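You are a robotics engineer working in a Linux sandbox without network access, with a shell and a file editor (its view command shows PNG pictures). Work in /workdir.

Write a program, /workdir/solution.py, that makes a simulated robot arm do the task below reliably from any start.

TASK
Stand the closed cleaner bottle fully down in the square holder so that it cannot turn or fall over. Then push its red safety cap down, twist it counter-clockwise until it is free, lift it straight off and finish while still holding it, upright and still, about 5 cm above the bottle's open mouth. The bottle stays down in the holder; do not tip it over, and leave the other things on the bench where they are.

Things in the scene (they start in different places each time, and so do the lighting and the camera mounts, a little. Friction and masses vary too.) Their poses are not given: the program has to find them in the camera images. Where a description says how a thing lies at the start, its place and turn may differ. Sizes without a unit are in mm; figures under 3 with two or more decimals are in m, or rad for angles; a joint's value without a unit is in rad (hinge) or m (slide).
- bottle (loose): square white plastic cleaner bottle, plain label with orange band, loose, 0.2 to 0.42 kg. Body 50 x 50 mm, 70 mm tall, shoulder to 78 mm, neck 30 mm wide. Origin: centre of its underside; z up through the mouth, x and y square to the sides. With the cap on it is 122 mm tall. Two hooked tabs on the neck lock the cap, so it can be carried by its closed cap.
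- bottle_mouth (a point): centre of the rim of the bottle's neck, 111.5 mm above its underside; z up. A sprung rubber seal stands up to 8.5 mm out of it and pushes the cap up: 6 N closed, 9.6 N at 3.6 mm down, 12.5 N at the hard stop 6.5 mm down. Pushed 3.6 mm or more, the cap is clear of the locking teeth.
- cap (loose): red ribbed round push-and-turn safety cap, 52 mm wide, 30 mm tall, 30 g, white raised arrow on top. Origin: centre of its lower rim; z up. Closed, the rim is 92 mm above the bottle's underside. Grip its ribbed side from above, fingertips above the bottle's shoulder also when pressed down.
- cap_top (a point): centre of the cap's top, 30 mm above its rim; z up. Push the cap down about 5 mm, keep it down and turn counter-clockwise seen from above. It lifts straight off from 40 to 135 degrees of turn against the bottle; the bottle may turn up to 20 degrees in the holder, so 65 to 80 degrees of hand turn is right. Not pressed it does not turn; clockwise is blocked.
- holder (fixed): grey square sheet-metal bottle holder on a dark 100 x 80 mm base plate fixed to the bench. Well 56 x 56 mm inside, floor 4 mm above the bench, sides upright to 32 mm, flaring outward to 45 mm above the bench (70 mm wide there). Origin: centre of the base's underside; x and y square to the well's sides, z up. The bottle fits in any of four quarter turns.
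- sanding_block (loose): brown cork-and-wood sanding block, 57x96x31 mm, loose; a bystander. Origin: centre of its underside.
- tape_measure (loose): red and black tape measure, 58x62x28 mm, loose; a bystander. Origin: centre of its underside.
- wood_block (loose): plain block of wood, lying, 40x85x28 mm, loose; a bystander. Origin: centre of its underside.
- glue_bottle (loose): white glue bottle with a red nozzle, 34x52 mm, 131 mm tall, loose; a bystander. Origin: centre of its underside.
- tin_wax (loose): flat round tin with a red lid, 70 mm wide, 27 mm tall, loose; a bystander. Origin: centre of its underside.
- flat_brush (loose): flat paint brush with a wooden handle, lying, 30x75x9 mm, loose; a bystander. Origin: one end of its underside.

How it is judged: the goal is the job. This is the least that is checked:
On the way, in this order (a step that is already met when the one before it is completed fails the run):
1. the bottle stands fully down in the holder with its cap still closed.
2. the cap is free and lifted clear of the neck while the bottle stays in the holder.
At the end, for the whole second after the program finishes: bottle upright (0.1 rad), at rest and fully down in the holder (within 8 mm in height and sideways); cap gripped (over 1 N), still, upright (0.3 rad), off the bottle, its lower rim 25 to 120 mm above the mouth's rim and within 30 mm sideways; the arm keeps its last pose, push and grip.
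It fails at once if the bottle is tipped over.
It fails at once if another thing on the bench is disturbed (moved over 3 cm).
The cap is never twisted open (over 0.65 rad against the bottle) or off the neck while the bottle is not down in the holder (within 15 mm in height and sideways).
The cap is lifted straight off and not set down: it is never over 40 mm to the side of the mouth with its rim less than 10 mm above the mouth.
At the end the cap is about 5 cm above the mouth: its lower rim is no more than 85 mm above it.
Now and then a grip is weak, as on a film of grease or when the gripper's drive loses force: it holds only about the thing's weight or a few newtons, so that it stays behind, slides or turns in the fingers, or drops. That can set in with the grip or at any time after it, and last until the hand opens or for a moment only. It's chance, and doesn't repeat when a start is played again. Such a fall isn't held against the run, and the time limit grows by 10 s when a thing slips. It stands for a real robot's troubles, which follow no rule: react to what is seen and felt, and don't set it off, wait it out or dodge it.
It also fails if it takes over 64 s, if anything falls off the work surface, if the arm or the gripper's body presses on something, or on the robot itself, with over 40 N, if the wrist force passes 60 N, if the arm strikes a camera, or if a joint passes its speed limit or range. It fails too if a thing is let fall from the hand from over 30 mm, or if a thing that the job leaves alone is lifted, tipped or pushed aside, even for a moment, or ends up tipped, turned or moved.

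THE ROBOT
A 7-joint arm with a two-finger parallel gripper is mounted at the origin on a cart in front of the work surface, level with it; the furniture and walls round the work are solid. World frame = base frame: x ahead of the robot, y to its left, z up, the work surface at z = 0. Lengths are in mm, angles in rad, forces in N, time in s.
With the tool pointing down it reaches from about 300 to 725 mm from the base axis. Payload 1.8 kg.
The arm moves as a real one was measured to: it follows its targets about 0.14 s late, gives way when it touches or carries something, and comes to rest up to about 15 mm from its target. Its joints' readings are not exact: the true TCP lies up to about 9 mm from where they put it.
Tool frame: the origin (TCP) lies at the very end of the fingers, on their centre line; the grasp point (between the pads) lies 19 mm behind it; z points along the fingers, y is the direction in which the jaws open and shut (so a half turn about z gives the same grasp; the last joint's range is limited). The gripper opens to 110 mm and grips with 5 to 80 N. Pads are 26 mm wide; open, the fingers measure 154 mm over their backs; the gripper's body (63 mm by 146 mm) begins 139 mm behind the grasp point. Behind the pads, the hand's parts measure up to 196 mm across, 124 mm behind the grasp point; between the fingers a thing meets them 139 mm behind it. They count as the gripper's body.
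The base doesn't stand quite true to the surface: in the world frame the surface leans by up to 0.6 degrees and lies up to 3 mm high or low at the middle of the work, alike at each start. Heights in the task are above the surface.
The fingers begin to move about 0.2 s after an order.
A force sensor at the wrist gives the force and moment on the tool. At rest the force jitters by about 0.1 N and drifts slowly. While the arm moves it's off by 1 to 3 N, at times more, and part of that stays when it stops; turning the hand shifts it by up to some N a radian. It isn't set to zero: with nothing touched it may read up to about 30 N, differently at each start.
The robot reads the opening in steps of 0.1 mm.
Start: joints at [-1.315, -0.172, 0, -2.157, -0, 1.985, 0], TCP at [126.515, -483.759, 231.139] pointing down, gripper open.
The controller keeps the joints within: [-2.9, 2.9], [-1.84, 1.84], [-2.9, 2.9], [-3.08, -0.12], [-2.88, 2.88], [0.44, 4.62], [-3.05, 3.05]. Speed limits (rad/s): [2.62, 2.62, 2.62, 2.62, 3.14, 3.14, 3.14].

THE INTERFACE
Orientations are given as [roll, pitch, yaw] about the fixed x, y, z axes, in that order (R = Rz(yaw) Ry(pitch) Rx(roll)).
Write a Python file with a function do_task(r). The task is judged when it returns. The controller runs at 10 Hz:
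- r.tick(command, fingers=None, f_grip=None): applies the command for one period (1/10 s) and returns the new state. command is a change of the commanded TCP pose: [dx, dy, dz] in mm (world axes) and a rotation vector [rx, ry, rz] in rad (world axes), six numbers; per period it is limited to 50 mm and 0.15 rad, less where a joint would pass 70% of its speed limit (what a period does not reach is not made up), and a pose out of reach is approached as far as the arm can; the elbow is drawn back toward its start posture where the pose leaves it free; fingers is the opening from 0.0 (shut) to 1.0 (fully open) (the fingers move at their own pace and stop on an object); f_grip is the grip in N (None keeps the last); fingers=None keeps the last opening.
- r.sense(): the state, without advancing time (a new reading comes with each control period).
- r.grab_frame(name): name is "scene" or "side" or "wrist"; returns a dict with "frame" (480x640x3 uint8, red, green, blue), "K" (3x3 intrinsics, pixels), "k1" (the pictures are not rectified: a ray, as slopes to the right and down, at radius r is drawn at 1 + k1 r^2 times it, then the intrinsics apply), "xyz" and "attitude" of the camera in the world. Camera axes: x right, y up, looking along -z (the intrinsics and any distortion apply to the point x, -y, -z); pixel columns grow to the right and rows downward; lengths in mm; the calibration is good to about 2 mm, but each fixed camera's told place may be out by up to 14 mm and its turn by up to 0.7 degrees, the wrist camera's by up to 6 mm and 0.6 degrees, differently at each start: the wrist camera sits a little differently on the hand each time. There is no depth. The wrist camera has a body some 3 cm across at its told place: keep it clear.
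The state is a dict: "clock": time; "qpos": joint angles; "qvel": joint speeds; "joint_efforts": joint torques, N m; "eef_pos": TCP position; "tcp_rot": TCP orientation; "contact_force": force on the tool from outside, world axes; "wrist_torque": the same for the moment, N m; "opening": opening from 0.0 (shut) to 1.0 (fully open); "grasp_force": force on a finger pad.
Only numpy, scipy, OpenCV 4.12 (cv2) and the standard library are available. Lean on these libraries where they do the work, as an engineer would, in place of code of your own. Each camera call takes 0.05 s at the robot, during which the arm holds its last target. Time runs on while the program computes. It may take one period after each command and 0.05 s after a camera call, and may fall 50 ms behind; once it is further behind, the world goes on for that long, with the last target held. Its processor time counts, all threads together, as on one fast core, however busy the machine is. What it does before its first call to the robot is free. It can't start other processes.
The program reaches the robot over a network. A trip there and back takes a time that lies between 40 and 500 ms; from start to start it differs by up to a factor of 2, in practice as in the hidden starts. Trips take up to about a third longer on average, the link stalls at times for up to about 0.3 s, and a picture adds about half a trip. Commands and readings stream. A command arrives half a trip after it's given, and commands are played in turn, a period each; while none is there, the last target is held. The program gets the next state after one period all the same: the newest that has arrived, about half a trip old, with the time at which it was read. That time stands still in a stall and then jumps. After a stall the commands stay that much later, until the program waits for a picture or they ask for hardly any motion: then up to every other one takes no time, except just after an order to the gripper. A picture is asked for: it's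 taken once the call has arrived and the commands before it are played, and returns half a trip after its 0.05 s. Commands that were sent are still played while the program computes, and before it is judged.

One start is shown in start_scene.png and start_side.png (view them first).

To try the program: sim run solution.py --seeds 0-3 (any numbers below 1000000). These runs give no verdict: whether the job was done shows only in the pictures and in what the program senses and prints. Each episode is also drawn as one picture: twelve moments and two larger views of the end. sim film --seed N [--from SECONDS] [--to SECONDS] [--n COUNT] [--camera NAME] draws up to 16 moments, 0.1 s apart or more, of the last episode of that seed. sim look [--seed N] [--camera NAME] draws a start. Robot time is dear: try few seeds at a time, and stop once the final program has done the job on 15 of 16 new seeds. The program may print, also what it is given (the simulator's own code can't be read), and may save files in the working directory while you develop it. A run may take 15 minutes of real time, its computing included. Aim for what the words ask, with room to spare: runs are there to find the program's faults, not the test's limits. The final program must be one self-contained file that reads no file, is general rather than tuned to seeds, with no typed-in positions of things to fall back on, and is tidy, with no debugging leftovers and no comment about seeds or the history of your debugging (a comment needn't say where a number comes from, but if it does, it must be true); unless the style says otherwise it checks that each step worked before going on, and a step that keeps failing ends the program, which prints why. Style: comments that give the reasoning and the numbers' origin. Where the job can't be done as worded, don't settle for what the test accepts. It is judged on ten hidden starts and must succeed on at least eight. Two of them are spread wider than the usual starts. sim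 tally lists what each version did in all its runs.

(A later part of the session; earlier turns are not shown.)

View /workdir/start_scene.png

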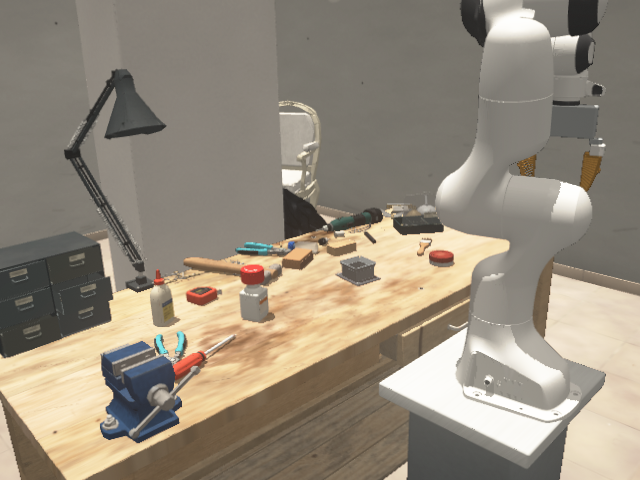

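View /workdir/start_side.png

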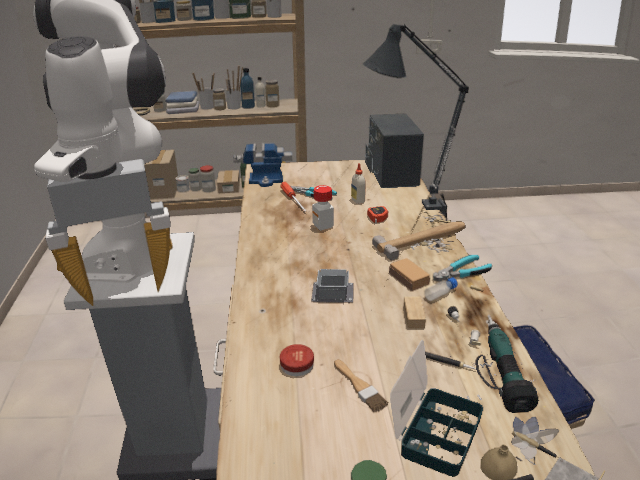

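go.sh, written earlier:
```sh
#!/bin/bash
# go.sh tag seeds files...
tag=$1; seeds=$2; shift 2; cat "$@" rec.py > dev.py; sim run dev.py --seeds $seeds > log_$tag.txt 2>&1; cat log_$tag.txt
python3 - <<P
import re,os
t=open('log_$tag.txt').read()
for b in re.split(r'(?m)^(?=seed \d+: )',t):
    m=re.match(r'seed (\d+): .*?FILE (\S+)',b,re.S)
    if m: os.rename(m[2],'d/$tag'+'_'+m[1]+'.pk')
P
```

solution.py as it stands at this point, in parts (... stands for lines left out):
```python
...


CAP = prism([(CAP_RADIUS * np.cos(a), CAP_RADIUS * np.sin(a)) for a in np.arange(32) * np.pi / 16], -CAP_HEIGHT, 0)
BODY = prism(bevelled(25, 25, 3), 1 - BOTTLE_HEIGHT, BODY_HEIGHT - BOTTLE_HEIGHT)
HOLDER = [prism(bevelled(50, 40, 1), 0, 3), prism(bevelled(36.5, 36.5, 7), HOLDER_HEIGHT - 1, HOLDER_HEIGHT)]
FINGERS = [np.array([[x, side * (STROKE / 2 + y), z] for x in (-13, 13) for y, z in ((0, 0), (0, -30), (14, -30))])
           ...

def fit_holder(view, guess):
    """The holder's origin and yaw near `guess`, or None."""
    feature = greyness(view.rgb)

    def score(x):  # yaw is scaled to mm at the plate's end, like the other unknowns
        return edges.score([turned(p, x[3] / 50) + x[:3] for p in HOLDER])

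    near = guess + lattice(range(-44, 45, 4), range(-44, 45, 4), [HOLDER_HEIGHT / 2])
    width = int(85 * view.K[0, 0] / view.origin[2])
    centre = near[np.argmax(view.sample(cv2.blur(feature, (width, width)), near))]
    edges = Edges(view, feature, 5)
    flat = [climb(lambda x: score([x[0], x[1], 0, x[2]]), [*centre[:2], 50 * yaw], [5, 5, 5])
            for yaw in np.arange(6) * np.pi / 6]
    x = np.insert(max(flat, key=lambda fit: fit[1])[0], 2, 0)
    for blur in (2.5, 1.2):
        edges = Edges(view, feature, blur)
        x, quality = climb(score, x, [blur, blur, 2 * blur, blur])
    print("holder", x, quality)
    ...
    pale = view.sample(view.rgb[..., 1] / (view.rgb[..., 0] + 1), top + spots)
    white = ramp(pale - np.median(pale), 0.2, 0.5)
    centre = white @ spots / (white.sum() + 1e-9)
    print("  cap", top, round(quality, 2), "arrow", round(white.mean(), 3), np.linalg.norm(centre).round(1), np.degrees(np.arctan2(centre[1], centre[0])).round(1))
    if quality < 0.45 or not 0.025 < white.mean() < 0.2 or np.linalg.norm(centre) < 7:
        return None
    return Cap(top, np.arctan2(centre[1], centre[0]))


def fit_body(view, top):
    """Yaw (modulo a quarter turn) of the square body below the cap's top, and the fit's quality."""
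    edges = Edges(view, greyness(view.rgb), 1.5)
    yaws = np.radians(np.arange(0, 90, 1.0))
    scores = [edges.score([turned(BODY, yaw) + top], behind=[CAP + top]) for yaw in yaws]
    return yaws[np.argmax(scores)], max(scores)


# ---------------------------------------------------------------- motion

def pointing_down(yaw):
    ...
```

```bash
cd /workdir; python3 - <<'E'
s=open('solution.py').read()
s=s.replace('''    print("  cap", top, round(quality, 2), "arrow", round(white.mean(), 3), np.linalg.norm(centre).round(1), np.degrees(np.arctan2(centre[1], centre[0])).round(1))
''','''    # The arrow's long axis does not depend on the fitted centre; its side of the cap gives the sign.
    x, y = (spots - centre)[:, :2].T
    axis = np.arctan2(white @ (2 * x * y), white @ (x * x - y * y)) / 2 + np.pi / 2
    bearing = np.arctan2(centre[1], centre[0])
    arrow = bearing + wrap(axis - bearing, np.pi)
    print("  cap", top, round(quality, 2), "arrow", round(white.mean(), 3), np.linalg.norm(centre).round(1), np.degrees([bearing, arrow]).round(1))
''').replace("return Cap(top, np.arctan2(centre[1], centre[0]))","return Cap(top, arrow)")
a=s.index('    edges = Edges(view, greyness(view.rgb), 1.5)'); b=s.index('# ---------------------------------------------------------------- motion')
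s=s[:a]+'''    feature = greyness(view.rgb)

    def score(x):  # a sideways shift allows for the error of the cap's fit; yaw is scaled to mm
        return edges.score([turned(BODY, x[2] / 30) + top + [x[0], x[1], 0]], behind=[CAP * 1.05 + top])

    edges = Edges(view, feature, 2.5)
    x = max(lattice([0], [0], 30 * np.radians(np.arange(0, 90, 5))), key=score)
    for blur in (2.5, 1.2):
        edges = Edges(view, feature, blur)
        x, quality = climb(score, x, [1, 1, 1])
    return x[2] / 30, quality


'''+s[b:]
s=s.replace("BODY = prism(bevelled(25, 25, 3), 1 - BOTTLE_HEIGHT, BODY_HEIGHT - BOTTLE_HEIGHT)","BODY = prism(bevelled(25, 25, 4), 4 - BOTTLE_HEIGHT, BODY_HEIGHT - 2 - BOTTLE_HEIGHT)")
open('solution.py','w').write(s)
E
python3 v.py | tail -21; ./go.sh a 10 solution.py
cat > tl.py <<'E'
import pickle,sys,numpy as np
np.set_printoptions(precision=1,suppress=True,linewidth=200,floatmode='fixed')
L,P=pickle.load(open(f'd/{sys.argv[1]}.pk','rb')); t0,t1=map(float,sys.argv[2:4])
c=np.array(P[0][2]['eef_pos'])
for l in L:
    c=c+l[0][:3]; s=l[3]
    if t0<=s['clock']<=t1: print('%.2f'%s['clock'],s['eef_pos'],c-s['eef_pos'],np.degrees(np.mod(s['tcp_rot']+[0,np.pi,np.pi],2*np.pi)-np.pi),'F',s['contact_force'],'Mz %.3f'%s['wrist_torque'][2],'%.1f %.1f'%(s['opening']*110,s['grasp_force']))
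E
python3 tl.py a_10 8 60
```

```text
[ 5.52 -1.57 -1.54] [-0.96 -3.16 -0.54] [2.34 1.72 6.39] [-2.    0.49  5.04] [ 0.38 -1.57  2.63] [7.23 0.13 6.05] [ 2.2  -3.14  4.58] [2.16 3.22 6.82] [ 0.65 -3.51  5.47] [4.76 0.01 1.79] [1.4  0.26 4.54] [0.69 2.46 4.33] [ 0.38 -0.2  -0.05] [ 0.6  -2.14  6.92] [6.22 6.15 1.34] [ 5.61 -1.32  1.89] [ 3.2  -4.17  2.7 ] [-2.68  2.07  0.83] [3.78 4.73 0.74] [ 0.87 -2.66  4.15] holder [508.28  16.53   4.51 145.12] 0.6937578420387203
0.1383686065673828
  cap [ 457.37 -289.34  127.09] 0.78 arrow 0.085 12.0 [107.4 100.1]
6.737279844375453 0.5266623357926273 3.3973444869971843 0.09113740921020508
  cap [ 458.67 -289.01  127.94] 0.8 arrow 0.082 12.0 [111.9 100.3]
5.0461013018305625 0.41575876533018047 5.242314552397531 0.09827899932861328
holder [ 576.37 -385.      5.92  158.07] 0.6104616577887966
0.22954893112182617
  cap [416.57  97.01 125.48] 0.74 arrow 0.088 11.7 [127.6 118.3]
24.911273302485625 0.7225085395360394 3.364399317641599 0.08734655380249023
  cap [416.64  97.16 123.88] 0.76 arrow 0.084 12.3 [128.9 118.7]
25.549837949680526 0.7551939475815842 3.123510452565924 0.08603048324584961
holder [618.8  205.95   2.82 143.53] 0.6722544512426858
0.21189427375793457
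  cap [ 673.4  -168.62  125.53] 0.78 arrow 0.084 12.1 [103.   95.6]
1.1429628248293557 0.47778528272712517 4.464155679023335 0.08788108825683594
  cap [ 673.17 -167.92  126.17] 0.79 arrow 0.087 12.2 [105.   95.5]
1.9438397961258227 0.4134207761315923 3.5572954901413425 0.08744645118713379
seed 10: ran (39.72 s, 0.23 s of it while the program computed)
  peaks (forces smoothed over 0.04 s; joint_speed as a share of its limit): {'wrist_N': 9.95, 'joint_speed': 0.41}
  printed:
    holder [508.27  16.5    4.95 145.08] 0.6666514260720188
      3.1 s  holder at [508.3  16.5   4.9], turned 166.3 deg
      cap [ 457.35 -289.31  126.99] 0.77 arrow 0.083 12.0 [107.5 100.3]
      5.2 s  cap at [ 457.4 -289.3  127. ], bottle turned 7.0 deg q 0.53 b2a 3.3
      cap [ 458.14 -289.06  126.26] 0.79 arrow 0.085 12.3 [110.9 100.5]
     10.8 s  grip 48.7 50.0
      cap [ 458.06 -287.91  125.25] 0.66 arrow 0.085 12.2 [112.  100.8]
      cap [ 457.97 -288.33  133.97] 0.66 arrow 0.085 12.2 [111.9 100.9]
     11.8 s  lifted [-1.35  1.35 30.  ]
      cap [509.91  18.51 197.9 ] 0.66 arrow 0.085 12.2 [90.5 79.4]
     15.8 s  over holder [-0.81  1.66 29.83] 0.002334209673593435 [-2.13 -0.14  2.22 -0.    0.    0.  ]
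     18.2 s  descend [509.08  14.84 100.42]
     21.3 s  down [ 1.68  0.87 -1.53] [-1.12 -0.09  5.08]
      cap [509.64  16.64 129.71] 0.73 arrow 0.084 12.1 [90.4 79.7]
     23.2 s  released [  1.37   0.14 124.76] -0.5447707873962315
     26.2 s  grip 48.3 50.0
      cap [509.64  17.19 128.75] 0.63 arrow 0.085 12.1 [90.2 79.8]
     26.2 s  gripped [-0.26  0.72 27.64] [ 0.27  0.19 -0.37]
      cap [509.75  17.16 123.98] 0.63 arrow 0.085 12.1 [91.6 80. ]
     31.1 s  pressed [-0.25  0.7  27.74] [-1.26  0.07  9.86] -4.869566391101728
      cap [509.88  17.03 123.86] 0.64 arrow 0.086 12.3 [164.5 153.2]
     33.5 s  turned [-0.92  0.1  27.51] [-0.41 -0.25  9.83] -4.749843449896375
      cap [508.8   15.65 197.24] 0.64 arrow 0.086 12.2 [166.2 155. ]
     37.3 s  lifted [-0.86  0.11 27.31] [-0.14 -0.08 -0.52] 68.98321070308786
    FILE d/r_26f96ff1.pk
seed 10 drawn, picture: /workdir/pics/film_25_10.png
1 run
8.00 [ 457.1 -290.1  161.7] [  1.9  -1.6 -19.9] [ -0.0   0.0 -40.1] F [1.2 7.3 4.8] Mz -0.264 84.0 0.0
8.09 [ 456.6 -289.8  159.9] [  2.6  -1.8 -27.8] [ -0.1   0.2 -40.1] F [1.4 8.3 5.3] Mz -0.271 84.0 0.0
8.20 [ 456.6 -289.7  155.3] [  3.0  -1.8 -32.7] [ -0.1   0.5 -40.1] F [0.6 8.6 5.8] Mz -0.255 84.0 0.0
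8.30 [ 457.7 -290.4  148.1] [  2.2  -1.0 -34.3] [ -0.1   0.5 -40.1] F [1.4 7.8 6.2] Mz -0.258 84.0 0.0
8.40 [ 458.6 -290.8  138.3] [  1.3  -0.2 -31.8] [ -0.0   0.6 -40.1] F [0.9 8.2 5.3] Mz -0.266 84.0 0.0
8.50 [ 459.1 -291.0  127.5] [  0.6   0.4 -25.9] [ -0.0   0.6 -40.2] F [2.5 7.0 4.3] Mz -0.259 84.0 0.0
8.60 [ 459.4 -290.9  117.2] [  0.1   0.7 -17.4] [ -0.0   0.6 -40.2] F [1.0 7.6 5.5] Mz -0.256 84.0 0.0
8.70 [ 459.4 -290.6  108.6] [-0.1  0.5 -8.8] [  0.0   0.6 -40.2] F [0.9 7.7 4.7] Mz -0.268 84.0 0.0
8.80 [ 459.2 -289.9  102.5] [-0.1  0.1 -2.7] [  0.0   0.6 -40.2] F [1.1 7.0 3.2] Mz -0.259 84.0 0.0
8.90 [ 459.1 -289.3   99.4] [-0.1 -0.5  0.4] [  0.0   0.6 -40.2] F [0.9 7.8 4.1] Mz -0.266 84.0 0.0
9.00 [ 459.2 -289.1   98.7] [-0.4 -0.8  0.5] [  0.1   0.5 -40.2] F [1.3 7.9 4.6] Mz -0.260 84.0 0.0
9.10 [ 459.8 -289.2   98.8] [-1.2 -0.7  0.2] [  0.1   0.4 -40.1] F [1.5 7.4 4.8] Mz -0.257 84.0 0.0
9.20 [ 460.3 -289.4   98.8] [-2.0 -0.4 -0.0] [  0.1   0.3 -40.1] F [1.5 7.6 4.6] Mz -0.261 84.0 0.0
9.30 [ 460.5 -289.6   98.4] [-2.7 -0.1  0.2] [  0.1   0.2 -40.1] F [1.5 7.4 4.6] Mz -0.262 84.0 0.0
9.40 [ 460.4 -289.7   97.9] [-3.0  0.1  0.5] [  0.1   0.2 -40.2] F [1.5 7.4 4.6] Mz -0.264 84.0 0.0
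9.50 [ 460.2 -289.7   97.3] [-3.1  0.1  1.1] [  0.1   0.1 -40.2] F [1.5 7.3 4.6] Mz -0.256 84.0 0.0
9.60 [ 459.9 -289.6   96.8] [-3.1  0.1  1.7] [  0.1   0.1 -40.2] F [1.5 7.7 4.6] Mz -0.267 84.0 0.0
9.70 [ 459.7 -289.5   96.3] [-3.1  0.1  2.3] [  0.1   0.1 -40.2] F [1.3 7.7 4.5] Mz -0.269 84.0 0.0
9.79 [ 459.6 -289.4   96.0] [-3.2  0.1  2.9] [  0.1   0.1 -40.2] F [1.6 7.6 4.8] Mz -0.266 84.0 0.0
9.90 [ 459.4 -289.4   95.8] [-3.3  0.1  3.3] [  0.1   0.1 -40.2] F [1.6 7.8 4.7] Mz -0.264 84.0 0.0
10.00 [ 459.4 -289.3   95.6] [-3.4  0.1  3.7] [  0.1   0.1 -40.2] F [1.4 7.9 4.7] Mz -0.265 84.0 0.0
10.10 [ 459.4 -289.3   95.6] [-3.6  0.1  4.0] [  0.1   0.1 -40.2] F [1.3 7.9 4.7] Mz -0.266 84.0 0.0
10.20 [ 459.4 -289.3   95.6] [-3.8  0.2  4.3] [  0.1   0.1 -40.2] F [1.3 7.8 4.5] Mz -0.272 84.0 0.0
10.30 [ 459.4 -289.3   95.6] [-3.8  0.2  4.3] [  0.1   0.1 -40.2] F [1.3 7.7 5.0] Mz -0.266 84.0 0.0
10.40 [ 459.4 -289.4   95.6] [-3.8  0.2  4.3] [  0.1   0.1 -40.2] F [1.3 7.9 4.8] Mz -0.267 84.0 0.0
10.49 [ 459.4 -289.4   95.6] [-3.8  0.2  4.3] [  0.1   0.1 -40.2] F [1.6 7.8 4.8] Mz -0.271 84.0 0.0
10.60 [ 459.4 -289.4   95.6] [-3.8  0.2  4.3] [  0.1   0.1 -40.2] F [1.3 7.9 4.7] Mz -0.270 55.1 0.0
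10.70 [ 459.4 -289.3   95.4] [-3.8  0.1  4.5] [  0.1   0.1 -40.2] F [0.9 7.9 5.4] Mz -0.260 48.7 50.0
10.80 [ 459.4 -289.3   95.4] [-3.8  0.2  4.5] [  0.1   0.1 -40.2] F [1.1 7.9 5.8] Mz -0.265 48.7 50.0
11.24 [ 459.4 -289.3   95.4] [-3.8  0.1  6.8] [  0.0   0.1 -40.1] F [1.1 8.0 5.6] Mz -0.262 48.7 50.0
11.34 [ 459.4 -289.3   95.4] [-4.1  0.2 13.2] [  0.0   0.1 -40.1] F [1.2 7.9 5.7] Mz -0.266 48.7 50.0
11.44 [ 459.4 -289.3   95.4] [-4.4  0.3 18.4] [  0.0   0.1 -40.1] F [1.0 8.0 5.2] Mz -0.263 48.7 50.0
11.54 [ 459.4 -289.3   95.6] [-4.6  0.3 20.6] [  0.0   0.1 -40.1] F [1.5 7.8 2.3] Mz -0.264 48.7 50.0
11.64 [ 459.6 -289.5   96.0] [-4.9  0.5 20.1] [  0.1   0.0 -40.2] F [1.4 7.8 1.4] Mz -0.270 48.7 50.0
11.74 [ 459.6 -289.7   97.8] [-5.2  0.8 18.3] [  0.1  -0.1 -40.2] F [1.6 7.8 1.3] Mz -0.265 48.7 50.0
11.84 [ 459.4 -289.7  100.6] [-5.3  1.0 15.6] [  0.1  -0.1 -40.2] F [1.3 8.0 1.8] Mz -0.261 48.7 50.0
12.28 [ 459.1 -289.5  104.1] [-5.2  0.9 19.7] [  0.1  -0.2 -40.2] F [1.5 7.7 1.6] Mz -0.266 48.7 50.0
12.38 [ 459.1 -289.5  104.1] [-5.2  0.9 30.3] [  0.1  -0.2 -40.2] F [1.4 7.7 1.6] Mz -0.268 48.7 50.0
12.48 [ 458.8 -289.3  104.3] [-5.1  0.8 43.8] [  0.1  -0.2 -40.2] F [1.6 7.6 0.9] Mz -0.265 48.7 50.0
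12.58 [ 457.4 -288.5  106.6] [-3.7 -0.0 55.3] [  0.0  -0.0 -40.2] F [1.4 7.6 0.5] Mz -0.264 48.7 50.0
12.68 [ 455.6 -287.4  113.3] [-1.6 -1.4 59.1] [ -0.0   0.2 -40.2] F [ 2.0  6.8 -0.3] Mz -0.256 48.7 50.0
12.78 [ 454.7 -286.8  125.3] [ 0.0 -2.4 51.4] [ -0.1   0.3 -40.2] F [2.3 8.1 1.7] Mz -0.262 48.7 50.0
12.88 [ 454.8 -287.0  140.3] [ 1.2  0.7 36.4] [ -0.1   0.2 -40.2] F [2.9 7.5 1.6] Mz -0.260 48.7 50.0
12.98 [ 455.5 -287.5  154.6] [ 2.7 10.9 22.1] [ -0.0  -0.1 -40.2] F [2.6 7.2 2.3] Mz -0.259 48.7 50.0
13.08 [ 456.4 -287.9  164.1] [ 5.1 26.4 12.6] [ -0.0  -0.4 -40.1] F [1.5 7.8 3.0] Mz -0.278 48.7 50.0
13.18 [ 457.3 -286.5  167.3] [ 7.4 44.6  9.3] [  0.0  -0.5 -40.4] F [0.9 7.5 2.2] Mz -0.267 48.7 50.0
13.28 [ 459.5 -281.1  167.2] [ 9.2 62.4  8.4] [ -0.0  -0.4 -41.1] F [1.3 6.4 1.3] Mz -0.260 48.7 50.0
13.38 [ 464.0 -270.1  166.2] [ 9.0 77.3  8.4] [ -0.0  -0.2 -42.2] F [0.3 6.7 2.8] Mz -0.268 48.7 50.0
13.48 [ 470.1 -252.7  164.8] [ 7.7 87.6  9.0] [ -0.1   0.1 -43.4] F [1.9 5.7 1.4] Mz -0.269 48.7 50.0
13.58 [ 475.8 -229.9  163.3] [ 6.8 93.3  9.8] [ -0.3   0.3 -44.8] F [2.6 5.2 1.6] Mz -0.256 48.7 50.0
13.68 [ 480.3 -205.8  162.5] [ 7.0 97.7 10.1] [ -0.4   0.4 -46.1] F [1.4 7.2 1.4] Mz -0.258 48.7 50.0
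13.78 [ 484.9 -175.3  162.0] [ 7.1 94.9 10.0] [ -0.7   0.5 -47.9] F [0.9 6.2 1.1] Mz -0.262 48.7 50.0
13.88 [ 488.7 -146.3  162.0] [ 7.6 91.8  9.6] [ -1.0   0.4 -49.7] F [1.3 7.7 0.1] Mz -0.269 48.7 50.0
13.98 [ 492.3 -117.0  162.0] [ 7.8 85.6  9.2] [ -1.0   0.4 -51.5] F [-0.5  8.0  1.7] Mz -0.270 48.7 50.0
14.08 [495.9 -88.4 162.0] [ 7.5 76.6  9.0] [ -1.1   0.4 -53.3] F [-0.1  6.3  1.2] Mz -0.289 48.7 50.0
14.18 [499.2 -61.7 161.8] [ 6.7 65.0  9.0] [ -1.1   0.3 -55.0] F [2.4 6.6 0.4] Mz -0.281 48.7 50.0
14.28 [501.5 -37.8 161.6] [ 6.0 50.8  8.9] [ -1.2   0.3 -56.6] F [2.2 9.3 2.8] Mz -0.283 48.7 50.0
14.38 [502.6 -17.5 161.4] [ 5.5 34.0  8.9] [ -1.2   0.2 -58.0] F [0.0 9.5 1.3] Mz -0.281 48.7 50.0
14.48 [503.0  -1.8 161.3] [ 5.1 18.2  8.8] [ -1.2   0.1 -59.1] F [1.5 8.5 0.9] Mz -0.280 48.7 50.0
14.58 [503.2   8.8 161.3] [ 4.9  7.6 11.4] [ -1.2  -0.0 -59.8] F [1.9 8.6 1.4] Mz -0.297 48.7 50.0
14.68 [503.2  13.9 161.4] [ 6.4  2.5 13.0] [ -1.2  -0.0 -60.2] F [1.6 9.1 1.6] Mz -0.286 48.7 50.0
14.78 [503.4  14.8 161.5] [ 7.3  1.6 14.1] [ -1.1  -0.0 -60.3] F [1.1 8.5 1.0] Mz -0.286 48.7 50.0
14.88 [504.2  13.4 161.7] [ 7.1  3.5 14.6] [ -1.0  -0.1 -60.5] F [1.8 7.9 1.6] Mz -0.279 48.7 50.0
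14.97 [505.2  11.7 162.0] [ 6.4  6.0 15.4] [ -0.8  -0.1 -60.9] F [1.9 7.6 1.6] Mz -0.285 48.7 50.0
15.08 [506.1  10.5 162.4] [ 5.9  8.2 16.3] [ -0.6  -0.0 -61.2] F [1.5 7.3 1.8] Mz -0.288 48.7 50.0
15.18 [506.7  10.6 162.9] [ 5.5  9.2 16.9] [ -0.5  -0.0 -61.3] F [1.4 7.8 1.6] Mz -0.283 48.7 50.0
15.28 [507.4  11.6 163.6] [ 5.0  9.1 17.1] [ -0.4   0.0 -61.4] F [1.4 8.0 1.3] Mz -0.283 48.7 50.0
15.38 [508.2  13.0 164.4] [ 4.3  8.3 17.0] [ -0.3   0.0 -61.5] F [1.2 7.9 1.6] Mz -0.277 48.7 50.0
15.48 [509.0  14.4 165.2] [ 3.3  7.2 16.8] [ -0.2   0.0 -61.5] F [1.6 7.9 1.5] Mz -0.274 48.7 50.0
15.58 [509.7  15.5 165.9] [ 2.4  6.2 16.7] [ -0.1  -0.0 -61.5] F [1.7 7.6 1.8] Mz -0.278 48.7 50.0
15.68 [510.1  16.2 166.5] [ 1.6  5.5 16.5] [ -0.0  -0.0 -61.5] F [1.2 7.6 1.9] Mz -0.284 48.7 50.0
15.78 [510.4  16.6 167.0] [ 1.0  5.0 16.3] [  0.0  -0.0 -61.5] F [1.7 7.5 1.4] Mz -0.276 48.7 50.0
16.23 [511.0  16.9 168.8] [ 0.2  4.4 11.8] [  0.3  -0.0 -61.5] F [1.3 7.6 1.6] Mz -0.281 48.7 50.0
16.32 [511.0  16.9 168.9] [-0.0  3.7  4.3] [  0.3  -0.0 -61.5] F [1.4 7.6 1.4] Mz -0.277 48.7 50.0
16.43 [511.0  16.9 168.9] [-0.1  2.9 -2.2] [  0.3  -0.0 -61.5] F [1.5 7.8 1.7] Mz -0.281 48.7 50.0
16.52 [511.0  16.8 168.9] [-0.2  2.3 -5.1] [  0.3  -0.0 -61.5] F [1.6 7.7 1.8] Mz -0.275 48.7 50.0
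16.62 [510.4  16.6 167.8] [ 0.1  2.2 -4.1] [  0.3   0.0 -61.6] F [1.5 8.2 2.4] Mz -0.288 48.7 50.0
16.73 [509.5  16.1 164.8] [ 0.9  2.4 -1.1] [  0.3   0.0 -61.6] F [1.7 8.2 2.1] Mz -0.279 48.7 50.0
16.82 [507.9  15.6 161.2] [2.5 2.8 2.5] [  0.2   0.1 -61.7] F [1.2 8.3 1.8] Mz -0.281 48.7 50.0
16.93 [506.7  15.4 158.9] [4.2 3.1 1.6] [  0.2   0.2 -61.7] F [1.6 7.8 1.6] Mz -0.287 48.7 50.0
17.02 [506.3  15.3 158.3] [5.2 3.1 0.6] [  0.1   0.2 -61.8] F [1.5 7.8 1.6] Mz -0.277 48.7 50.0
17.12 [506.5  15.4 158.3] [ 5.5  2.8 -0.4] [  0.1   0.2 -61.7] F [1.0 7.6 2.0] Mz -0.284 48.7 50.0
17.23 [507.0  15.8 157.7] [ 5.3  2.4 -0.4] [  0.2   0.2 -61.7] F [1.4 8.0 2.1] Mz -0.279 48.7 50.0
17.32 [507.5  16.1 156.2] [ 5.0  1.8 -0.1] [  0.3   0.2 -61.7] F [1.2 7.5 1.4] Mz -0.281 48.7 50.0
17.43 [507.9  16.5 154.6] [4.7 1.2 0.6] [  0.3   0.3 -61.7] F [2.0 7.4 2.2] Mz -0.279 48.7 50.0
17.52 [508.3  16.8 153.2] [4.6 0.6 1.6] [  0.2   0.3 -61.7] F [1.8 8.0 1.6] Mz -0.279 48.7 50.0
17.62 [508.5  17.0 152.0] [4.4 0.1 2.7] [  0.2   0.4 -61.6] F [1.1 7.8 1.4] Mz -0.279 48.7 50.0
17.73 [508.7  17.1 151.1] [ 4.3 -0.4  3.5] [  0.2   0.4 -61.6] F [1.1 7.7 1.7] Mz -0.284 48.7 50.0
17.82 [508.8  17.2 150.5] [ 4.2 -0.9  4.1] [  0.2   0.4 -61.6] F [1.5 8.0 1.7] Mz -0.286 48.7 50.0
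17.93 [508.8  17.3 150.2] [ 4.2 -1.4  4.4] [  0.2   0.5 -61.6] F [1.6 7.6 1.6] Mz -0.280 48.7 50.0
18.02 [508.9  17.3 150.2] [ 4.2 -1.8  4.5] [  0.2   0.5 -61.6] F [1.6 7.8 1.9] Mz -0.282 48.7 50.0
18.12 [508.9  17.4 150.2] [ 4.2 -2.3  4.6] [  0.2   0.5 -61.6] F [1.4 7.7 1.6] Mz -0.274 48.7 50.0
18.23 [508.9  17.4 150.2] [ 4.2 -2.7  4.6] [  0.2   0.5 -61.6] F [1.4 7.6 1.6] Mz -0.284 48.7 50.0
18.32 [508.9  17.5 150.2] [ 4.2 -3.2  1.1] [  0.2   0.5 -61.6] F [1.6 7.9 1.7] Mz -0.282 48.7 50.0
18.43 [508.9  17.4 150.2] [ 4.2 -3.1 -2.4] [  0.2   0.5 -61.6] F [1.4 7.8 1.9] Mz -0.286 48.7 50.0
18.52 [509.1  17.0 150.1] [ 4.0 -2.7 -5.8] [  0.2   0.4 -61.5] F [1.5 7.7 1.8] Mz -0.276 48.7 50.0
18.62 [509.5  16.6 148.8] [ 3.6 -2.3 -8.1] [  0.3   0.3 -61.5] F [1.5 7.8 1.5] Mz -0.279 48.7 50.0
18.73 [509.7  16.3 146.0] [ 3.4 -2.0 -8.7] [  0.3   0.2 -61.4] F [1.6 8.3 1.5] Mz -0.282 48.7 50.0
18.82 [509.6  16.3 142.1] [ 3.5 -2.0 -8.3] [  0.2   0.2 -61.3] F [1.4 8.1 0.9] Mz -0.276 48.7 50.0
18.93 [509.5  16.3 138.0] [ 3.7 -2.0 -7.7] [  0.1   0.1 -61.2] F [0.8 7.8 2.0] Mz -0.284 48.7 50.0
19.02 [509.4  16.4 134.0] [ 3.8 -2.1 -7.3] [  0.1   0.1 -61.1] F [1.4 8.4 1.4] Mz -0.277 48.7 50.0
19.12 [509.4  16.4 130.4] [ 3.7 -2.1 -7.1] [  0.0   0.1 -61.1] F [1.1 8.1 1.4] Mz -0.278 48.7 50.0
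19.23 [509.5  16.3 127.0] [ 3.6 -2.0 -7.2] [  0.0   0.1 -61.0] F [1.7 7.1 1.6] Mz -0.279 48.7 50.0
19.32 [509.6  16.3 123.6] [ 3.5 -2.0 -7.3] [  0.0   0.1 -61.0] F [1.5 8.1 1.5] Mz -0.289 48.7 50.0
19.43 [509.7  16.3 120.2] [ 3.5 -2.0 -7.4] [  0.0   0.1 -61.0] F [1.7 7.8 2.2] Mz -0.278 48.7 50.0
19.52 [509.7  16.3 116.7] [ 3.5 -2.0 -5.1] [  0.0   0.0 -61.0] F [0.8 7.5 1.9] Mz -0.275 48.7 50.0
19.62 [509.6  16.2 113.3] [ 3.5 -2.0 -2.9] [  0.0   0.0 -61.0] F [1.1 7.8 1.8] Mz -0.279 48.7 50.0
19.73 [509.5  16.2 109.9] [ 3.6 -2.0 -0.7] [ -0.0   0.0 -61.1] F [2.2 8.5 1.1] Mz -0.281 48.7 50.0
19.82 [509.4  16.2 107.5] [ 3.8 -2.0  0.5] [ -0.1   0.0 -61.1] F [1.6 8.1 2.3] Mz -0.279 48.7 50.0
19.93 [509.4  16.3 105.9] [ 3.7 -2.0  0.8] [ -0.1   0.0 -61.1] F [1.4 7.4 1.6] Mz -0.278 48.7 50.0
20.02 [509.6  16.2 105.0] [ 3.6 -2.0  0.6] [ -0.1   0.0 -61.1] F [1.0 7.2 1.7] Mz -0.275 48.7 50.0
20.12 [509.7  16.2 104.3] [ 3.4 -2.0  0.1] [ -0.0   0.0 -61.1] F [1.4 8.1 1.6] Mz -0.287 48.7 50.0
20.23 [509.8  16.2 103.4] [ 3.4 -1.9 -0.2] [ -0.0  -0.0 -61.1] F [1.3 7.7 1.7] Mz -0.280 48.7 50.0
20.32 [509.7  16.2 102.2] [ 3.4 -1.9 -0.3] [  0.0  -0.0 -61.1] F [1.7 8.1 1.5] Mz -0.283 48.7 50.0
20.43 [509.7  16.2 101.0] [ 3.5 -1.9 -0.2] [  0.0  -0.0 -61.1] F [1.3 7.9 1.8] Mz -0.280 48.7 50.0
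20.52 [509.6  16.2  99.8] [ 3.5 -1.9 -0.2] [  0.0  -0.0 -61.1] F [1.7 7.6 2.2] Mz -0.282 48.7 50.0
20.62 [509.7  16.0  99.0] [ 3.4 -1.7 -0.6] [  0.0  -0.0 -61.1] F [0.7 7.3 4.8] Mz -0.282 48.7 50.0
< truncated lines 166-167 >
...2 48.7 50.0
20.93 [510.4  15.9  99.0] [ 2.8 -1.7 -4.2] [  0.1  -0.1 -61.1] F [0.5 7.5 5.0] Mz -0.275 48.7 50.0
21.02 [510.6  15.8  98.9] [ 2.6 -1.6 -4.1] [  0.2  -0.1 -61.1] F [0.6 7.4 6.1] Mz -0.270 48.7 50.0
21.12 [510.7  15.8  98.9] [ 2.5 -1.5 -4.1] [  0.2  -0.1 -61.1] F [0.1 7.6 6.6] Mz -0.268 48.7 50.0
21.23 [510.8  15.7  98.9] [ 2.4 -1.4 -4.1] [  0.2  -0.1 -61.1] F [0.5 7.3 6.6] Mz -0.270 48.7 50.0
21.32 [510.8  15.7  98.9] [ 2.4 -1.4 -4.1] [  0.2  -0.1 -61.1] F [0.3 7.6 6.7] Mz -0.268 48.7 50.0
21.43 [510.8  15.7  98.9] [ 2.4 -1.5 -4.1] [  0.2  -0.1 -61.1] F [0.3 7.4 6.7] Mz -0.259 48.7 50.0
21.52 [510.8  15.7  98.9] [ 2.4 -1.4 -4.1] [  0.2  -0.1 -61.1] F [0.4 7.6 6.7] Mz -0.265 48.7 50.0
21.62 [510.8  15.7  98.9] [ 2.4 -1.4 -4.1] [  0.2  -0.1 -61.1] F [0.3 7.7 6.7] Mz -0.268 48.7 50.0
21.73 [510.8  15.7  98.9] [ 2.4 -1.4 -4.1] [  0.2  -0.1 -61.1] F [0.5 7.3 6.3] Mz -0.273 49.3 23.0
21.82 [511.5  15.8  98.5] [ 1.7 -1.5 -3.7] [  0.3  -0.2 -61.1] F [1.5 7.6 4.5] Mz -0.281 74.8 0.0
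21.93 [512.0  15.9  97.5] [ 1.1 -1.6 -2.7] [  0.3  -0.2 -61.1] F [1.2 7.5 4.2] Mz -0.286 82.9 0.0
22.02 [512.1  16.0  96.5] [ 1.8 -1.5  1.1] [  0.3  -0.2 -61.1] F [1.6 7.7 4.3] Mz -0.278 83.8 0.0
22.12 [512.1  16.1  96.1] [ 2.6 -1.3  5.7] [  0.3  -0.2 -61.1] F [1.5 7.7 4.7] Mz -0.273 84.0 0.0
22.23 [512.0  16.1  96.0] [ 3.3 -1.0  8.6] [  0.3  -0.2 -61.5] F [1.5 8.0 4.5] Mz -0.286 84.0 0.0
22.32 [512.0  16.1  96.0] [ 3.5 -1.0  8.6] [  0.3  -0.2 -63.1] F [1.6 7.6 5.4] Mz -0.283 84.0 0.0
22.43 [512.4  16.4  96.3] [ 3.3 -1.3  8.4] [  0.3  -0.2 -65.5] F [1.4 8.0 4.1] Mz -0.289 84.0 0.0
22.52 [513.6  17.0  97.3] [ 1.9 -2.0  7.4] [  0.5  -0.2 -67.2] F [1.5 7.7 4.3] Mz -0.282 84.0 0.0
22.62 [514.9  17.3  98.3] [ 0.1 -2.6  7.6] [  0.6  -0.3 -67.9] F [1.1 8.0 5.0] Mz -0.280 84.0 0.0
22.73 [515.5  17.2  98.8] [-1.3 -2.8  7.6] [  0.7  -0.3 -68.2] F [1.5 7.9 4.7] Mz -0.276 84.0 0.0
22.82 [515.5  16.9  98.9] [-1.8 -2.6  7.7] [  0.6  -0.3 -68.3] F [1.4 8.0 4.7] Mz -0.280 84.0 0.0
22.93 [515.0  16.4  99.2] [-1.8 -2.3  7.5] [  0.5  -0.2 -68.4] F [1.4 7.7 4.5] Mz -0.279 84.0 0.0
23.02 [514.6  16.1  99.6] [-1.7 -1.9  7.5] [  0.4  -0.2 -68.5] F [1.5 7.9 4.7] Mz -0.280 84.0 0.0
23.12 [514.1  15.8  99.9] [-1.7 -1.6  7.5] [  0.3  -0.1 -68.6] F [1.5 7.7 5.0] Mz -0.283 84.0 0.0
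23.23 [513.8  15.7 100.1] [-1.6 -1.4  7.4] [  0.2  -0.1 -68.7] F [1.5 7.8 4.8] Mz -0.285 84.0 0.0
23.67 [513.0  15.8 100.4] [-2.2 -1.1  6.9] [  0.0  -0.0 -68.8] F [1.5 7.7 4.5] Mz -0.280 84.0 0.0
23.77 [513.0  15.8 100.4] [-3.8 -0.6  6.6] [  0.0  -0.0 -68.8] F [1.5 7.7 4.4] Mz -0.282 84.0 0.0
23.87 [512.9  15.8 100.4] [-4.5 -0.5  6.7] [ -0.0  -0.0 -68.8] F [1.4 7.7 4.6] Mz -0.279 84.0 0.0
23.97 [512.7  16.0 100.4] [-4.8 -0.5  6.8] [ -0.0  -0.0 -68.8] F [1.2 7.8 4.5] Mz -0.281 84.0 0.0
24.07 [512.5  16.4 100.3] [-5.0 -0.9  6.9] [ -0.1  -0.0 -68.8] F [1.3 7.6 4.6] Mz -0.281 84.0 0.0
24.16 [512.4  16.8 100.3] [-5.3 -1.3  7.0] [ -0.1  -0.0 -68.7] F [1.6 7.9 4.8] Mz -0.277 84.0 0.0
24.27 [512.2  17.0 100.3] [-5.5 -1.6  7.1] [ -0.1  -0.0 -68.7] F [1.8 7.7 4.8] Mz -0.272 84.0 0.0
24.37 [512.1  17.1 100.2] [-5.9 -1.8  7.2] [ -0.1   0.0 -68.7] F [1.5 7.7 4.6] Mz -0.276 84.0 0.0
24.47 [512.1  17.1 100.2] [-6.2 -1.8  7.3] [ -0.1   0.0 -68.7] F [1.6 7.7 4.9] Mz -0.271 84.0 0.0
24.57 [512.1  16.9 100.2] [-6.6 -1.7  7.4] [ -0.1   0.0 -68.8] F [1.5 7.8 4.7] Mz -0.277 84.0 0.0
24.67 [512.1  16.8 100.2] [-7.0 -1.6  7.4] [ -0.1   0.0 -68.8] F [1.5 7.7 4.8] Mz -0.278 84.0 0.0
24.77 [512.1  16.7 100.2] [-7.4 -1.5  7.5] [ -0.1   0.0 -68.8] F [1.6 7.9 4.9] Mz -0.274 84.0 0.0
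24.87 [512.1  16.6 100.2] [-7.8 -1.5  7.6] [ -0.1   0.0 -68.8] F [1.6 7.7 4.8] Mz -0.278 84.0 0.0
24.97 [512.1  16.6 100.2] [-8.2 -1.4  7.7] [ -0.1   0.0 -68.8] F [1.5 7.9 4.5] Mz -0.276 84.0 0.0
25.07 [512.1  16.6 100.2] [-8.6 -1.4  7.7] [ -0.1   0.0 -68.8] F [1.7 8.1 4.7] Mz -0.287 84.0 0.0
25.17 [512.1  16.6 100.2] [-9.0 -1.4  7.8] [ -0.1   0.0 -68.8] F [1.4 8.2 4.6] Mz -0.271 84.0 0.0
25.27 [512.1  16.6 100.4] [-9.4 -1.4  7.8] [ -0.1  -0.0 -68.8] F [1.5 7.8 4.4] Mz -0.282 84.0 0.0
25.37 [512.1  16.6 100.6] [-9.8 -1.4  7.6] [ -0.1  -0.0 -68.8] F [1.7 7.7 4.7] Mz -0.287 84.0 0.0
25.47 [512.1  16.6 100.8] [-10.1  -1.4   7.3] [ -0.1  -0.0 -68.8] F [1.5 7.6 4.7] Mz -0.276 84.0 0.0
25.57 [511.9  16.6 101.0] [-10.3  -1.4   7.1] [ -0.1  -0.0 -68.8] F [1.7 7.9 4.4] Mz -0.281 84.0 0.0
25.67 [511.5  16.6 101.1] [-9.9 -1.3  7.0] [ -0.1  -0.0 -68.8] F [1.5 7.7 4.4] Mz -0.274 84.0 0.0
25.77 [510.9  16.5 101.1] [-9.3 -1.3  7.0] [ -0.1  -0.0 -68.8] F [1.5 7.6 4.7] Mz -0.282 84.0 0.0
25.87 [510.4  16.5 101.1] [-8.8 -1.3  7.0] [ -0.1  -0.0 -68.8] F [1.7 7.9 4.6] Mz -0.281 83.5 0.0
25.97 [510.1  16.5 101.1] [-8.5 -1.3  7.0] [ -0.1  -0.0 -68.8] F [1.6 7.9 4.5] Mz -0.284 55.1 0.0
26.07 [509.9  16.5 101.1] [-8.3 -1.2  7.0] [ -0.1  -0.0 -68.8] F [1.9 8.0 4.1] Mz -0.278 48.3 50.0
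26.17 [509.9  16.5 101.1] [-8.3 -1.2  7.0] [ -0.1  -0.0 -68.8] F [1.9 7.8 4.4] Mz -0.277 48.3 50.0
26.61 [509.9  16.5 101.1] [-8.3 -1.2  6.4] [ -0.1  -0.0 -68.8] F [1.8 7.9 4.3] Mz -0.279 48.3 50.0
26.71 [509.9  16.5 101.1] [-8.3 -1.2  5.8] [ -0.1  -0.0 -68.8] F [1.8 7.9 4.1] Mz -0.285 48.3 50.0
26.80 [509.9  16.5 101.1] [-8.3 -1.2  5.2] [ -0.1  -0.0 -68.8] F [1.8 7.9 4.3] Mz -0.273 48.3 50.0
26.91 [509.9  16.5 101.1] [-8.3 -1.2  4.6] [ -0.1  -0.0 -68.8] F [1.8 7.7 4.6] Mz -0.280 48.3 50.0
27.01 [509.9  16.5 101.1] [-8.3 -1.2  4.0] [ -0.1  -0.0 -68.8] F [1.6 7.8 4.8] Mz -0.278 48.3 50.0
27.11 [509.8  16.5 101.1] [-8.3 -1.2  3.4] [ -0.1  -0.0 -68.8] F [2.0 7.8 5.1] Mz -0.270 48.3 50.0
27.21 [509.8  16.5 101.1] [-8.2 -1.2  2.8] [ -0.1  -0.0 -68.8] F [1.9 7.9 5.3] Mz -0.275 48.3 50.0
27.31 [509.8  16.5 101.0] [-8.2 -1.2  2.2] [ -0.1  -0.0 -68.8] F [1.9 7.8 5.6] Mz -0.277 48.3 50.0
27.41 [509.8  16.5 101.0] [-8.2 -1.2  1.6] [ -0.1  -0.0 -68.8] F [1.8 7.8 5.8] Mz -0.280 48.3 50.0
27.51 [509.8  16.5 101.0] [-8.2 -1.2  1.0] [ -0.1  -0.0 -68.8] F [2.1 7.8 6.2] Mz -0.278 48.3 50.0
27.61 [509.8  16.5 101.0] [-8.2 -1.2  0.5] [ -0.1  -0.0 -68.8] F [1.9 8.0 6.3] Mz -0.283 48.3 50.0
27.71 [509.8  16.4 101.0] [-8.2 -1.2 -0.1] [ -0.1  -0.0 -68.8] F [2.3 8.0 6.5] Mz -0.282 48.3 50.0
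27.81 [509.8  16.4 101.0] [-8.2 -1.2 -0.7] [ -0.1  -0.0 -68.8] F [2.3 7.8 6.8] Mz -0.285 48.3 50.0
27.91 [509.8  16.4 101.0] [-8.2 -1.2 -1.3] [ -0.1  -0.0 -68.8] F [1.8 7.8 7.0] Mz -0.278 48.3 50.0
28.01 [509.8  16.5 101.0] [-8.2 -1.2 -1.9] [ -0.1  -0.0 -68.8] F [1.7 7.9 7.5] Mz -0.277 48.3 50.0
28.11 [509.8  16.4 100.9] [-8.2 -1.2 -2.5] [ -0.1  -0.0 -68.8] F [1.5 7.7 7.8] Mz -0.279 48.3 50.0
28.21 [509.8  16.4 100.9] [-8.2 -1.2 -3.0] [ -0.1  -0.0 -68.8] F [1.4 7.8 8.5] Mz -0.285 48.3 50.0
28.31 [509.8  16.5 100.9] [-8.2 -1.2 -3.6] [ -0.1  -0.0 -68.8] F [1.3 8.0 9.3] Mz -0.286 48.3 50.0
28.41 [509.8  16.5 100.9] [-8.2 -1.2 -4.2] [ -0.1  -0.0 -68.8] F [1.2 7.8 9.4] Mz -0.278 48.3 50.0
28.51 [509.8  16.5 100.9] [-8.2 -1.2 -4.8] [ -0.1  -0.0 -68.8] F [ 1.3  7.9 10.0] Mz -0.278 48.3 50.0
28.61 [509.8  16.5 100.8] [-8.2 -1.2 -5.3] [ -0.1  -0.0 -68.8] F [ 1.2  7.8 10.2] Mz -0.286 48.3 50.0
28.71 [509.8  16.5 100.6] [-8.2 -1.2 -5.8] [ -0.1  -0.0 -68.8] F [1.3 8.0 9.9] Mz -0.287 48.3 50.0
28.81 [509.8  16.5 100.4] [-8.2 -1.2 -6.1] [ -0.1  -0.0 -68.8] F [ 1.2  7.9 10.3] Mz -0.280 48.3 50.0
28.91 [509.8  16.4 100.2] [-8.2 -1.2 -6.5] [ -0.1  -0.0 -68.8] F [ 1.1  7.7 10.7] Mz -0.280 48.3 50.0
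29.01 [509.8  16.5 100.0] [-8.2 -1.2 -7.0] [ -0.0  -0.0 -68.8] F [ 1.1  7.8 10.6] Mz -0.280 48.3 50.0
29.11 [509.8  16.5  99.8] [-8.2 -1.2 -7.4] [ -0.0  -0.0 -68.8] F [ 1.2  7.7 11.0] Mz -0.280 48.3 50.0
29.21 [509.8  16.4  99.6] [-8.2 -1.2 -7.8] [  0.0  -0.1 -68.8] F [ 0.8  7.6 11.2] Mz -0.282 48.3 50.0
29.31 [509.8  16.5  99.5] [-8.2 -1.2 -8.2] [  0.0  -0.1 -68.8] F [ 0.7  7.7 11.4] Mz -0.278 48.3 50.0
29.41 [509.8  16.5  99.3] [-8.2 -1.2 -8.6] [  0.1  -0.1 -68.8] F [ 0.8  7.9 11.7] Mz -0.277 48.3 50.0
29.51 [509.9  16.5  99.1] [-8.3 -1.2 -9.0] [  0.1  -0.1 -68.8] F [ 0.9  7.9 11.8] Mz -0.272 48.3 50.0
29.61 [509.9  16.5  98.9] [-8.3 -1.2 -9.4] [  0.1  -0.1 -68.8] F [ 1.0  7.8 11.9] Mz -0.277 48.3 50.0
29.71 [509.9  16.5  98.7] [-8.3 -1.2 -9.8] [  0.1  -0.1 -68.8] F [ 0.7  7.7 12.1] Mz -0.277 48.3 50.0
29.81 [509.9  16.5  98.5] [ -8.3  -1.2 -10.2] [  0.1  -0.1 -68.8] F [ 0.6  7.8 12.5] Mz -0.273 48.3 50.0
29.91 [509.9  16.5  98.3] [ -8.3  -1.2 -10.6] [  0.2  -0.1 -68.8] F [ 0.5  7.8 12.2] Mz -0.276 48.3 50.0
30.01 [509.9  16.5  98.1] [ -8.3  -1.2 -11.0] [  0.2  -0.1 -68.8] F [ 0.5  7.9 13.0] Mz -0.271 48.3 50.0
30.11 [509.9  16.5  97.9] [ -8.3  -1.2 -11.5] [  0.2  -0.1 -68.8] F [ 0.4  8.0 13.0] Mz -0.277 48.3 50.0
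30.21 [509.9  16.5  97.7] [ -8.3  -1.2 -11.9] [  0.2  -0.1 -68.8] F [ 0.6  7.8 13.0] Mz -0.272 48.3 50.0
30.31 [509.9  16.5  97.6] [ -8.3  -1.2 -12.3] [  0.3  -0.1 -68.8] F [ 0.9  7.8 13.5] Mz -0.276 48.3 50.0
30.41 [509.9  16.5  97.4] [ -8.3  -1.2 -12.7] [  0.3  -0.2 -68.8] F [ 0.4  7.8 13.0] Mz -0.275 48.3 50.0
30.51 [509.9  16.5  97.2] [ -8.4  -1.2 -13.1] [  0.3  -0.2 -68.8] F [ 0.7  7.9 13.7] Mz -0.284 48.3 50.0
30.61 [510.0  16.5  97.0] [ -8.4  -1.2 -13.5] [  0.3  -0.2 -68.8] F [ 0.5  7.7 13.6] Mz -0.271 48.3 50.0
30.71 [510.0  16.5  96.8] [ -8.4  -1.2 -13.9] [  0.4  -0.2 -68.8] F [ 0.5  7.9 14.0] Mz -0.285 48.3 50.0
30.80 [510.0  16.5  96.6] [ -8.4  -1.2 -13.8] [  0.4  -0.2 -68.8] F [ 0.4  7.7 14.5] Mz -0.281 48.3 50.0
30.91 [510.0  16.5  96.4] [ -8.4  -1.2 -13.6] [  0.4  -0.2 -68.8] F [ 0.4  7.9 14.5] Mz -0.280 48.3 50.0
31.01 [510.0  16.5  96.3] [ -8.4  -1.2 -13.4] [  0.4  -0.2 -68.8] F [ 0.2  8.0 14.6] Mz -0.285 48.3 50.0
31.11 [510.0  16.5  96.2] [ -8.4  -1.2 -13.4] [  0.4  -0.2 -68.8] F [ 0.4  7.7 14.6] Mz -0.282 48.3 50.0
31.55 [510.0  16.5  96.2] [ -8.4  -1.2 -13.4] [  0.4  -0.2 -68.8] F [ 0.4  7.9 14.8] Mz -0.284 48.3 50.0
31.65 [510.0  16.5  96.2] [ -8.4  -1.2 -13.4] [  0.4  -0.2 -68.8] F [ 0.3  7.9 14.9] Mz -0.279 48.3 50.0
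31.75 [510.0  16.5  96.2] [ -8.4  -1.3 -13.4] [  0.4  -0.2 -68.8] F [ 0.5  7.4 14.6] Mz -0.279 48.3 50.0
31.85 [510.0  16.5  96.2] [ -8.4  -1.3 -13.4] [  0.4  -0.2 -68.5] F [ 0.6  7.7 14.8] Mz -0.329 48.3 50.0
31.89 [510.0  16.5  96.2] [ -8.4  -1.3 -13.4] [  0.4  -0.3 -68.0] F [ 0.7  7.4 14.5] Mz -0.322 48.3 50.0
32.05 [510.3  16.6  96.3] [ -8.7  -1.4 -13.4] [  0.4  -0.4 -63.2] F [ 0.9  7.5 13.7] Mz -0.318 48.3 50.0
32.15 [510.4  16.7  96.4] [ -8.8  -1.5 -13.5] [  0.4  -0.4 -58.9] F [ 0.7  7.7 14.6] Mz -0.314 48.3 50.0
32.25 [510.6  16.8  96.4] [ -9.0  -1.6 -13.5] [  0.4  -0.5 -53.4] F [ 1.3  7.4 13.2] Mz -0.309 48.3 50.0
32.35 [510.7  16.8  96.4] [ -9.1  -1.6 -13.5] [  0.3  -0.5 -47.0] F [ 0.5  7.2 13.9] Mz -0.312 48.3 50.0
32.45 [510.6  16.9  96.4] [ -9.0  -1.7 -13.5] [  0.3  -0.5 -40.0] F [ 0.6  8.0 14.6] Mz -0.304 48.3 50.0
32.55 [510.8  16.9  96.4] [ -9.2  -1.7 -13.5] [  0.2  -0.6 -32.8] F [ 0.6  7.7 13.4] Mz -0.280 48.3 50.0
32.65 [510.8  16.9  96.4] [ -9.2  -1.7 -13.6] [  0.1  -0.6 -25.5] F [ 0.4  8.6 14.4] Mz -0.268 48.3 50.0
32.68 [510.8  16.9  96.4] [ -9.2  -1.7 -13.5] [  0.1  -0.6 -23.1] F [ 1.2  8.5 14.0] Mz -0.259 48.3 50.0
32.85 [510.7  16.9  96.4] [ -9.1  -1.7 -13.5] [ -0.0  -0.6 -12.0] F [ 1.6  7.9 12.7] Mz -0.224 48.3 50.0
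32.95 [510.7  16.9  96.3] [ -9.1  -1.7 -13.4] [-0.1 -0.6 -6.9] F [ 1.3  6.6 14.8] Mz -0.197 48.3 50.0
33.04 [510.7  16.9  96.3] [ -9.1  -1.7 -13.4] [-0.1 -0.6 -3.4] F [ 0.6  8.2 14.0] Mz -0.186 48.3 50.0
33.15 [510.7  16.9  96.3] [ -9.1  -1.7 -13.5] [-0.1 -0.6  0.4] F [ 0.0  7.9 14.6] Mz -0.164 48.3 50.0
33.25 [510.8  16.9  96.3] [ -9.2  -1.7 -13.5] [-0.2 -0.6  2.7] F [ 0.6  7.9 14.5] Mz -0.153 48.3 50.0
33.35 [510.8  16.9  96.4] [ -9.2  -1.7 -13.5] [-0.2 -0.6  3.8] F [ 0.5  8.1 14.7] Mz -0.151 48.3 50.0
33.45 [510.8  16.9  96.4] [ -9.2  -1.7 -13.5] [-0.2 -0.6  4.3] F [ 1.2  7.4 14.6] Mz -0.151 48.3 50.0
33.96 [510.8  16.9  96.4] [ -9.2  -1.7 -13.1] [-0.2 -0.6  4.5] F [ 0.8  7.2 14.4] Mz -0.151 48.3 50.0
34.06 [510.8  16.9  96.4] [ -9.2  -1.7 -12.2] [-0.2 -0.6  4.5] F [ 1.0  7.4 14.6] Mz -0.154 48.3 50.0
34.16 [510.8  16.9  96.4] [ -9.2  -1.7 -10.7] [-0.2 -0.6  4.5] F [ 0.8  7.4 14.4] Mz -0.153 48.3 50.0
34.26 [510.8  16.9  96.4] [-9.2 -1.7 -8.7] [-0.2 -0.6  4.5] F [ 1.0  7.6 14.4] Mz -0.158 48.3 50.0
34.36 [510.8  16.9  96.4] [-9.2 -1.7 -6.2] [-0.2 -0.6  4.5] F [ 0.9  7.2 14.4] Mz -0.147 48.3 50.0
34.46 [510.8  16.9  96.4] [-9.2 -1.7 -3.5] [-0.2 -0.6  4.5] F [ 1.0  7.3 14.4] Mz -0.152 48.3 50.0
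34.56 [511.0  16.9  96.7] [-9.4 -1.7 -0.7] [-0.2 -0.6  4.5] F [-0.2  7.3 14.0] Mz -0.155 48.3 50.0
34.66 [511.0  16.9  97.4] [-9.4 -1.7  1.9] [-0.2 -0.7  4.5] F [ 0.4  7.5 13.2] Mz -0.152 48.3 50.0
34.76 [510.9  16.9  98.5] [-9.3 -1.7  4.3] [-0.2 -0.7  4.5] F [ 0.7  7.5 12.2] Mz -0.140 48.3 50.0
34.86 [510.9  17.0  99.9] [-9.3 -1.7  6.5] [-0.2 -0.8  4.6] F [ 1.4  7.0 10.7] Mz -0.137 48.3 50.0
34.96 [510.9  17.0 101.3] [-9.3 -1.7  8.7] [-0.2 -0.8  4.6] F [1.7 7.6 9.5] Mz -0.128 48.3 50.0
35.06 [510.9  16.9 102.6] [-9.3 -1.7 11.0] [-0.2 -0.9  4.6] F [2.5 7.4 8.1] Mz -0.121 48.3 50.0
35.16 [509.2  16.9 102.8] [-7.6 -1.7 14.3] [-0.2 -0.6  4.6] F [2.3 7.3 7.5] Mz -0.112 48.3 50.0
35.26 [508.2  17.0 103.0] [-6.6 -1.7 17.3] [-0.2 -0.5  4.7] F [2.4 7.5 4.4] Mz -0.106 48.3 50.0
35.36 [506.7  16.9 103.7] [-5.2 -1.7 19.8] [-0.2 -0.3  4.7] F [2.2 7.9 4.0] Mz -0.116 48.3 50.0
35.46 [505.6  16.9 105.4] [-4.0 -1.6 20.8] [-0.2 -0.1  4.7] F [2.4 7.0 3.8] Mz -0.115 48.3 50.0
35.56 [505.2  16.8 108.4] [-3.6 -1.6 20.2] [-0.2 -0.1  4.7] F [2.4 7.5 4.3] Mz -0.102 48.3 50.0
35.65 [505.3  16.8 111.7] [-3.7 -1.6 19.0] [-0.2 -0.1  4.7] F [2.3 7.7 4.3] Mz -0.107 48.3 50.0
35.76 [505.4  16.8 115.5] [-3.8 -1.5 16.7] [-0.2 -0.1  4.7] F [1.9 7.4 3.9] Mz -0.110 48.3 50.0
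35.86 [504.8  16.8 118.3] [-3.2 -1.5 14.9] [-0.2 -0.1  4.7] F [1.9 7.0 4.2] Mz -0.113 48.3 50.0
35.96 [504.3  16.8 120.4] [-2.7 -1.6 13.0] [-0.2 -0.0  4.7] F [1.9 7.2 4.2] Mz -0.111 48.3 50.0
36.06 [504.1  16.8 122.0] [-2.6 -1.6 13.3] [-0.2 -0.0  4.7] F [2.0 7.5 4.5] Mz -0.111 48.3 50.0
36.16 [504.1  16.8 123.1] [-0.9 -1.6 17.3] [-0.2 -0.0  4.7] F [1.8 7.3 4.8] Mz -0.117 48.3 50.0
36.26 [504.1  16.8 123.7] [ 0.3 -1.6 23.8] [-0.2 -0.0  4.7] F [1.5 7.4 4.4] Mz -0.105 48.3 50.0
36.36 [504.0  16.8 124.8] [ 1.2 -1.6 30.9] [-0.2  0.1  4.8] F [1.7 7.7 3.8] Mz -0.112 48.3 50.0
36.46 [504.5  16.8 128.0] [ 1.4 -1.6 35.9] [-0.2  0.1  5.1] F [2.1 7.0 3.1] Mz -0.107 48.3 50.0
36.56 [505.6  16.8 133.8] [ 1.0 -1.7 37.2] [-0.2  0.2  5.4] F [1.9 8.0 4.1] Mz -0.109 48.3 50.0
36.66 [507.0  16.7 141.7] [ 0.2 -1.7 34.3] [-0.2  0.2  5.7] F [3.0 6.9 4.9] Mz -0.099 48.3 50.0
36.76 [508.2  16.6 150.6] [-0.9 -1.5 27.4] [-0.2  0.1  5.9] F [2.3 6.0 4.4] Mz -0.105 48.3 50.0
36.86 [509.3  16.4 159.0] [-2.0 -1.3 18.9] [-0.3  0.0  6.0] F [1.4 7.5 4.1] Mz -0.094 48.3 50.0
36.96 [510.1  16.2 165.6] [-2.9 -1.0 12.3] [-0.3 -0.1  6.1] F [1.6 8.0 5.0] Mz -0.105 48.3 50.0
37.06 [510.6  16.0 169.3] [-3.5 -0.7  8.6] [-0.3 -0.2  6.2] F [2.0 7.0 4.8] Mz -0.103 48.3 50.0
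37.16 [510.6  15.8 170.2] [-3.7 -0.4  8.2] [-0.3 -0.2  6.3] F [1.7 7.4 4.5] Mz -0.112 48.3 50.0
37.26 [510.3  15.7 170.1] [-3.5 -0.1  8.3] [-0.3 -0.2  6.3] F [1.5 7.6 4.2] Mz -0.109 48.3 50.0
```

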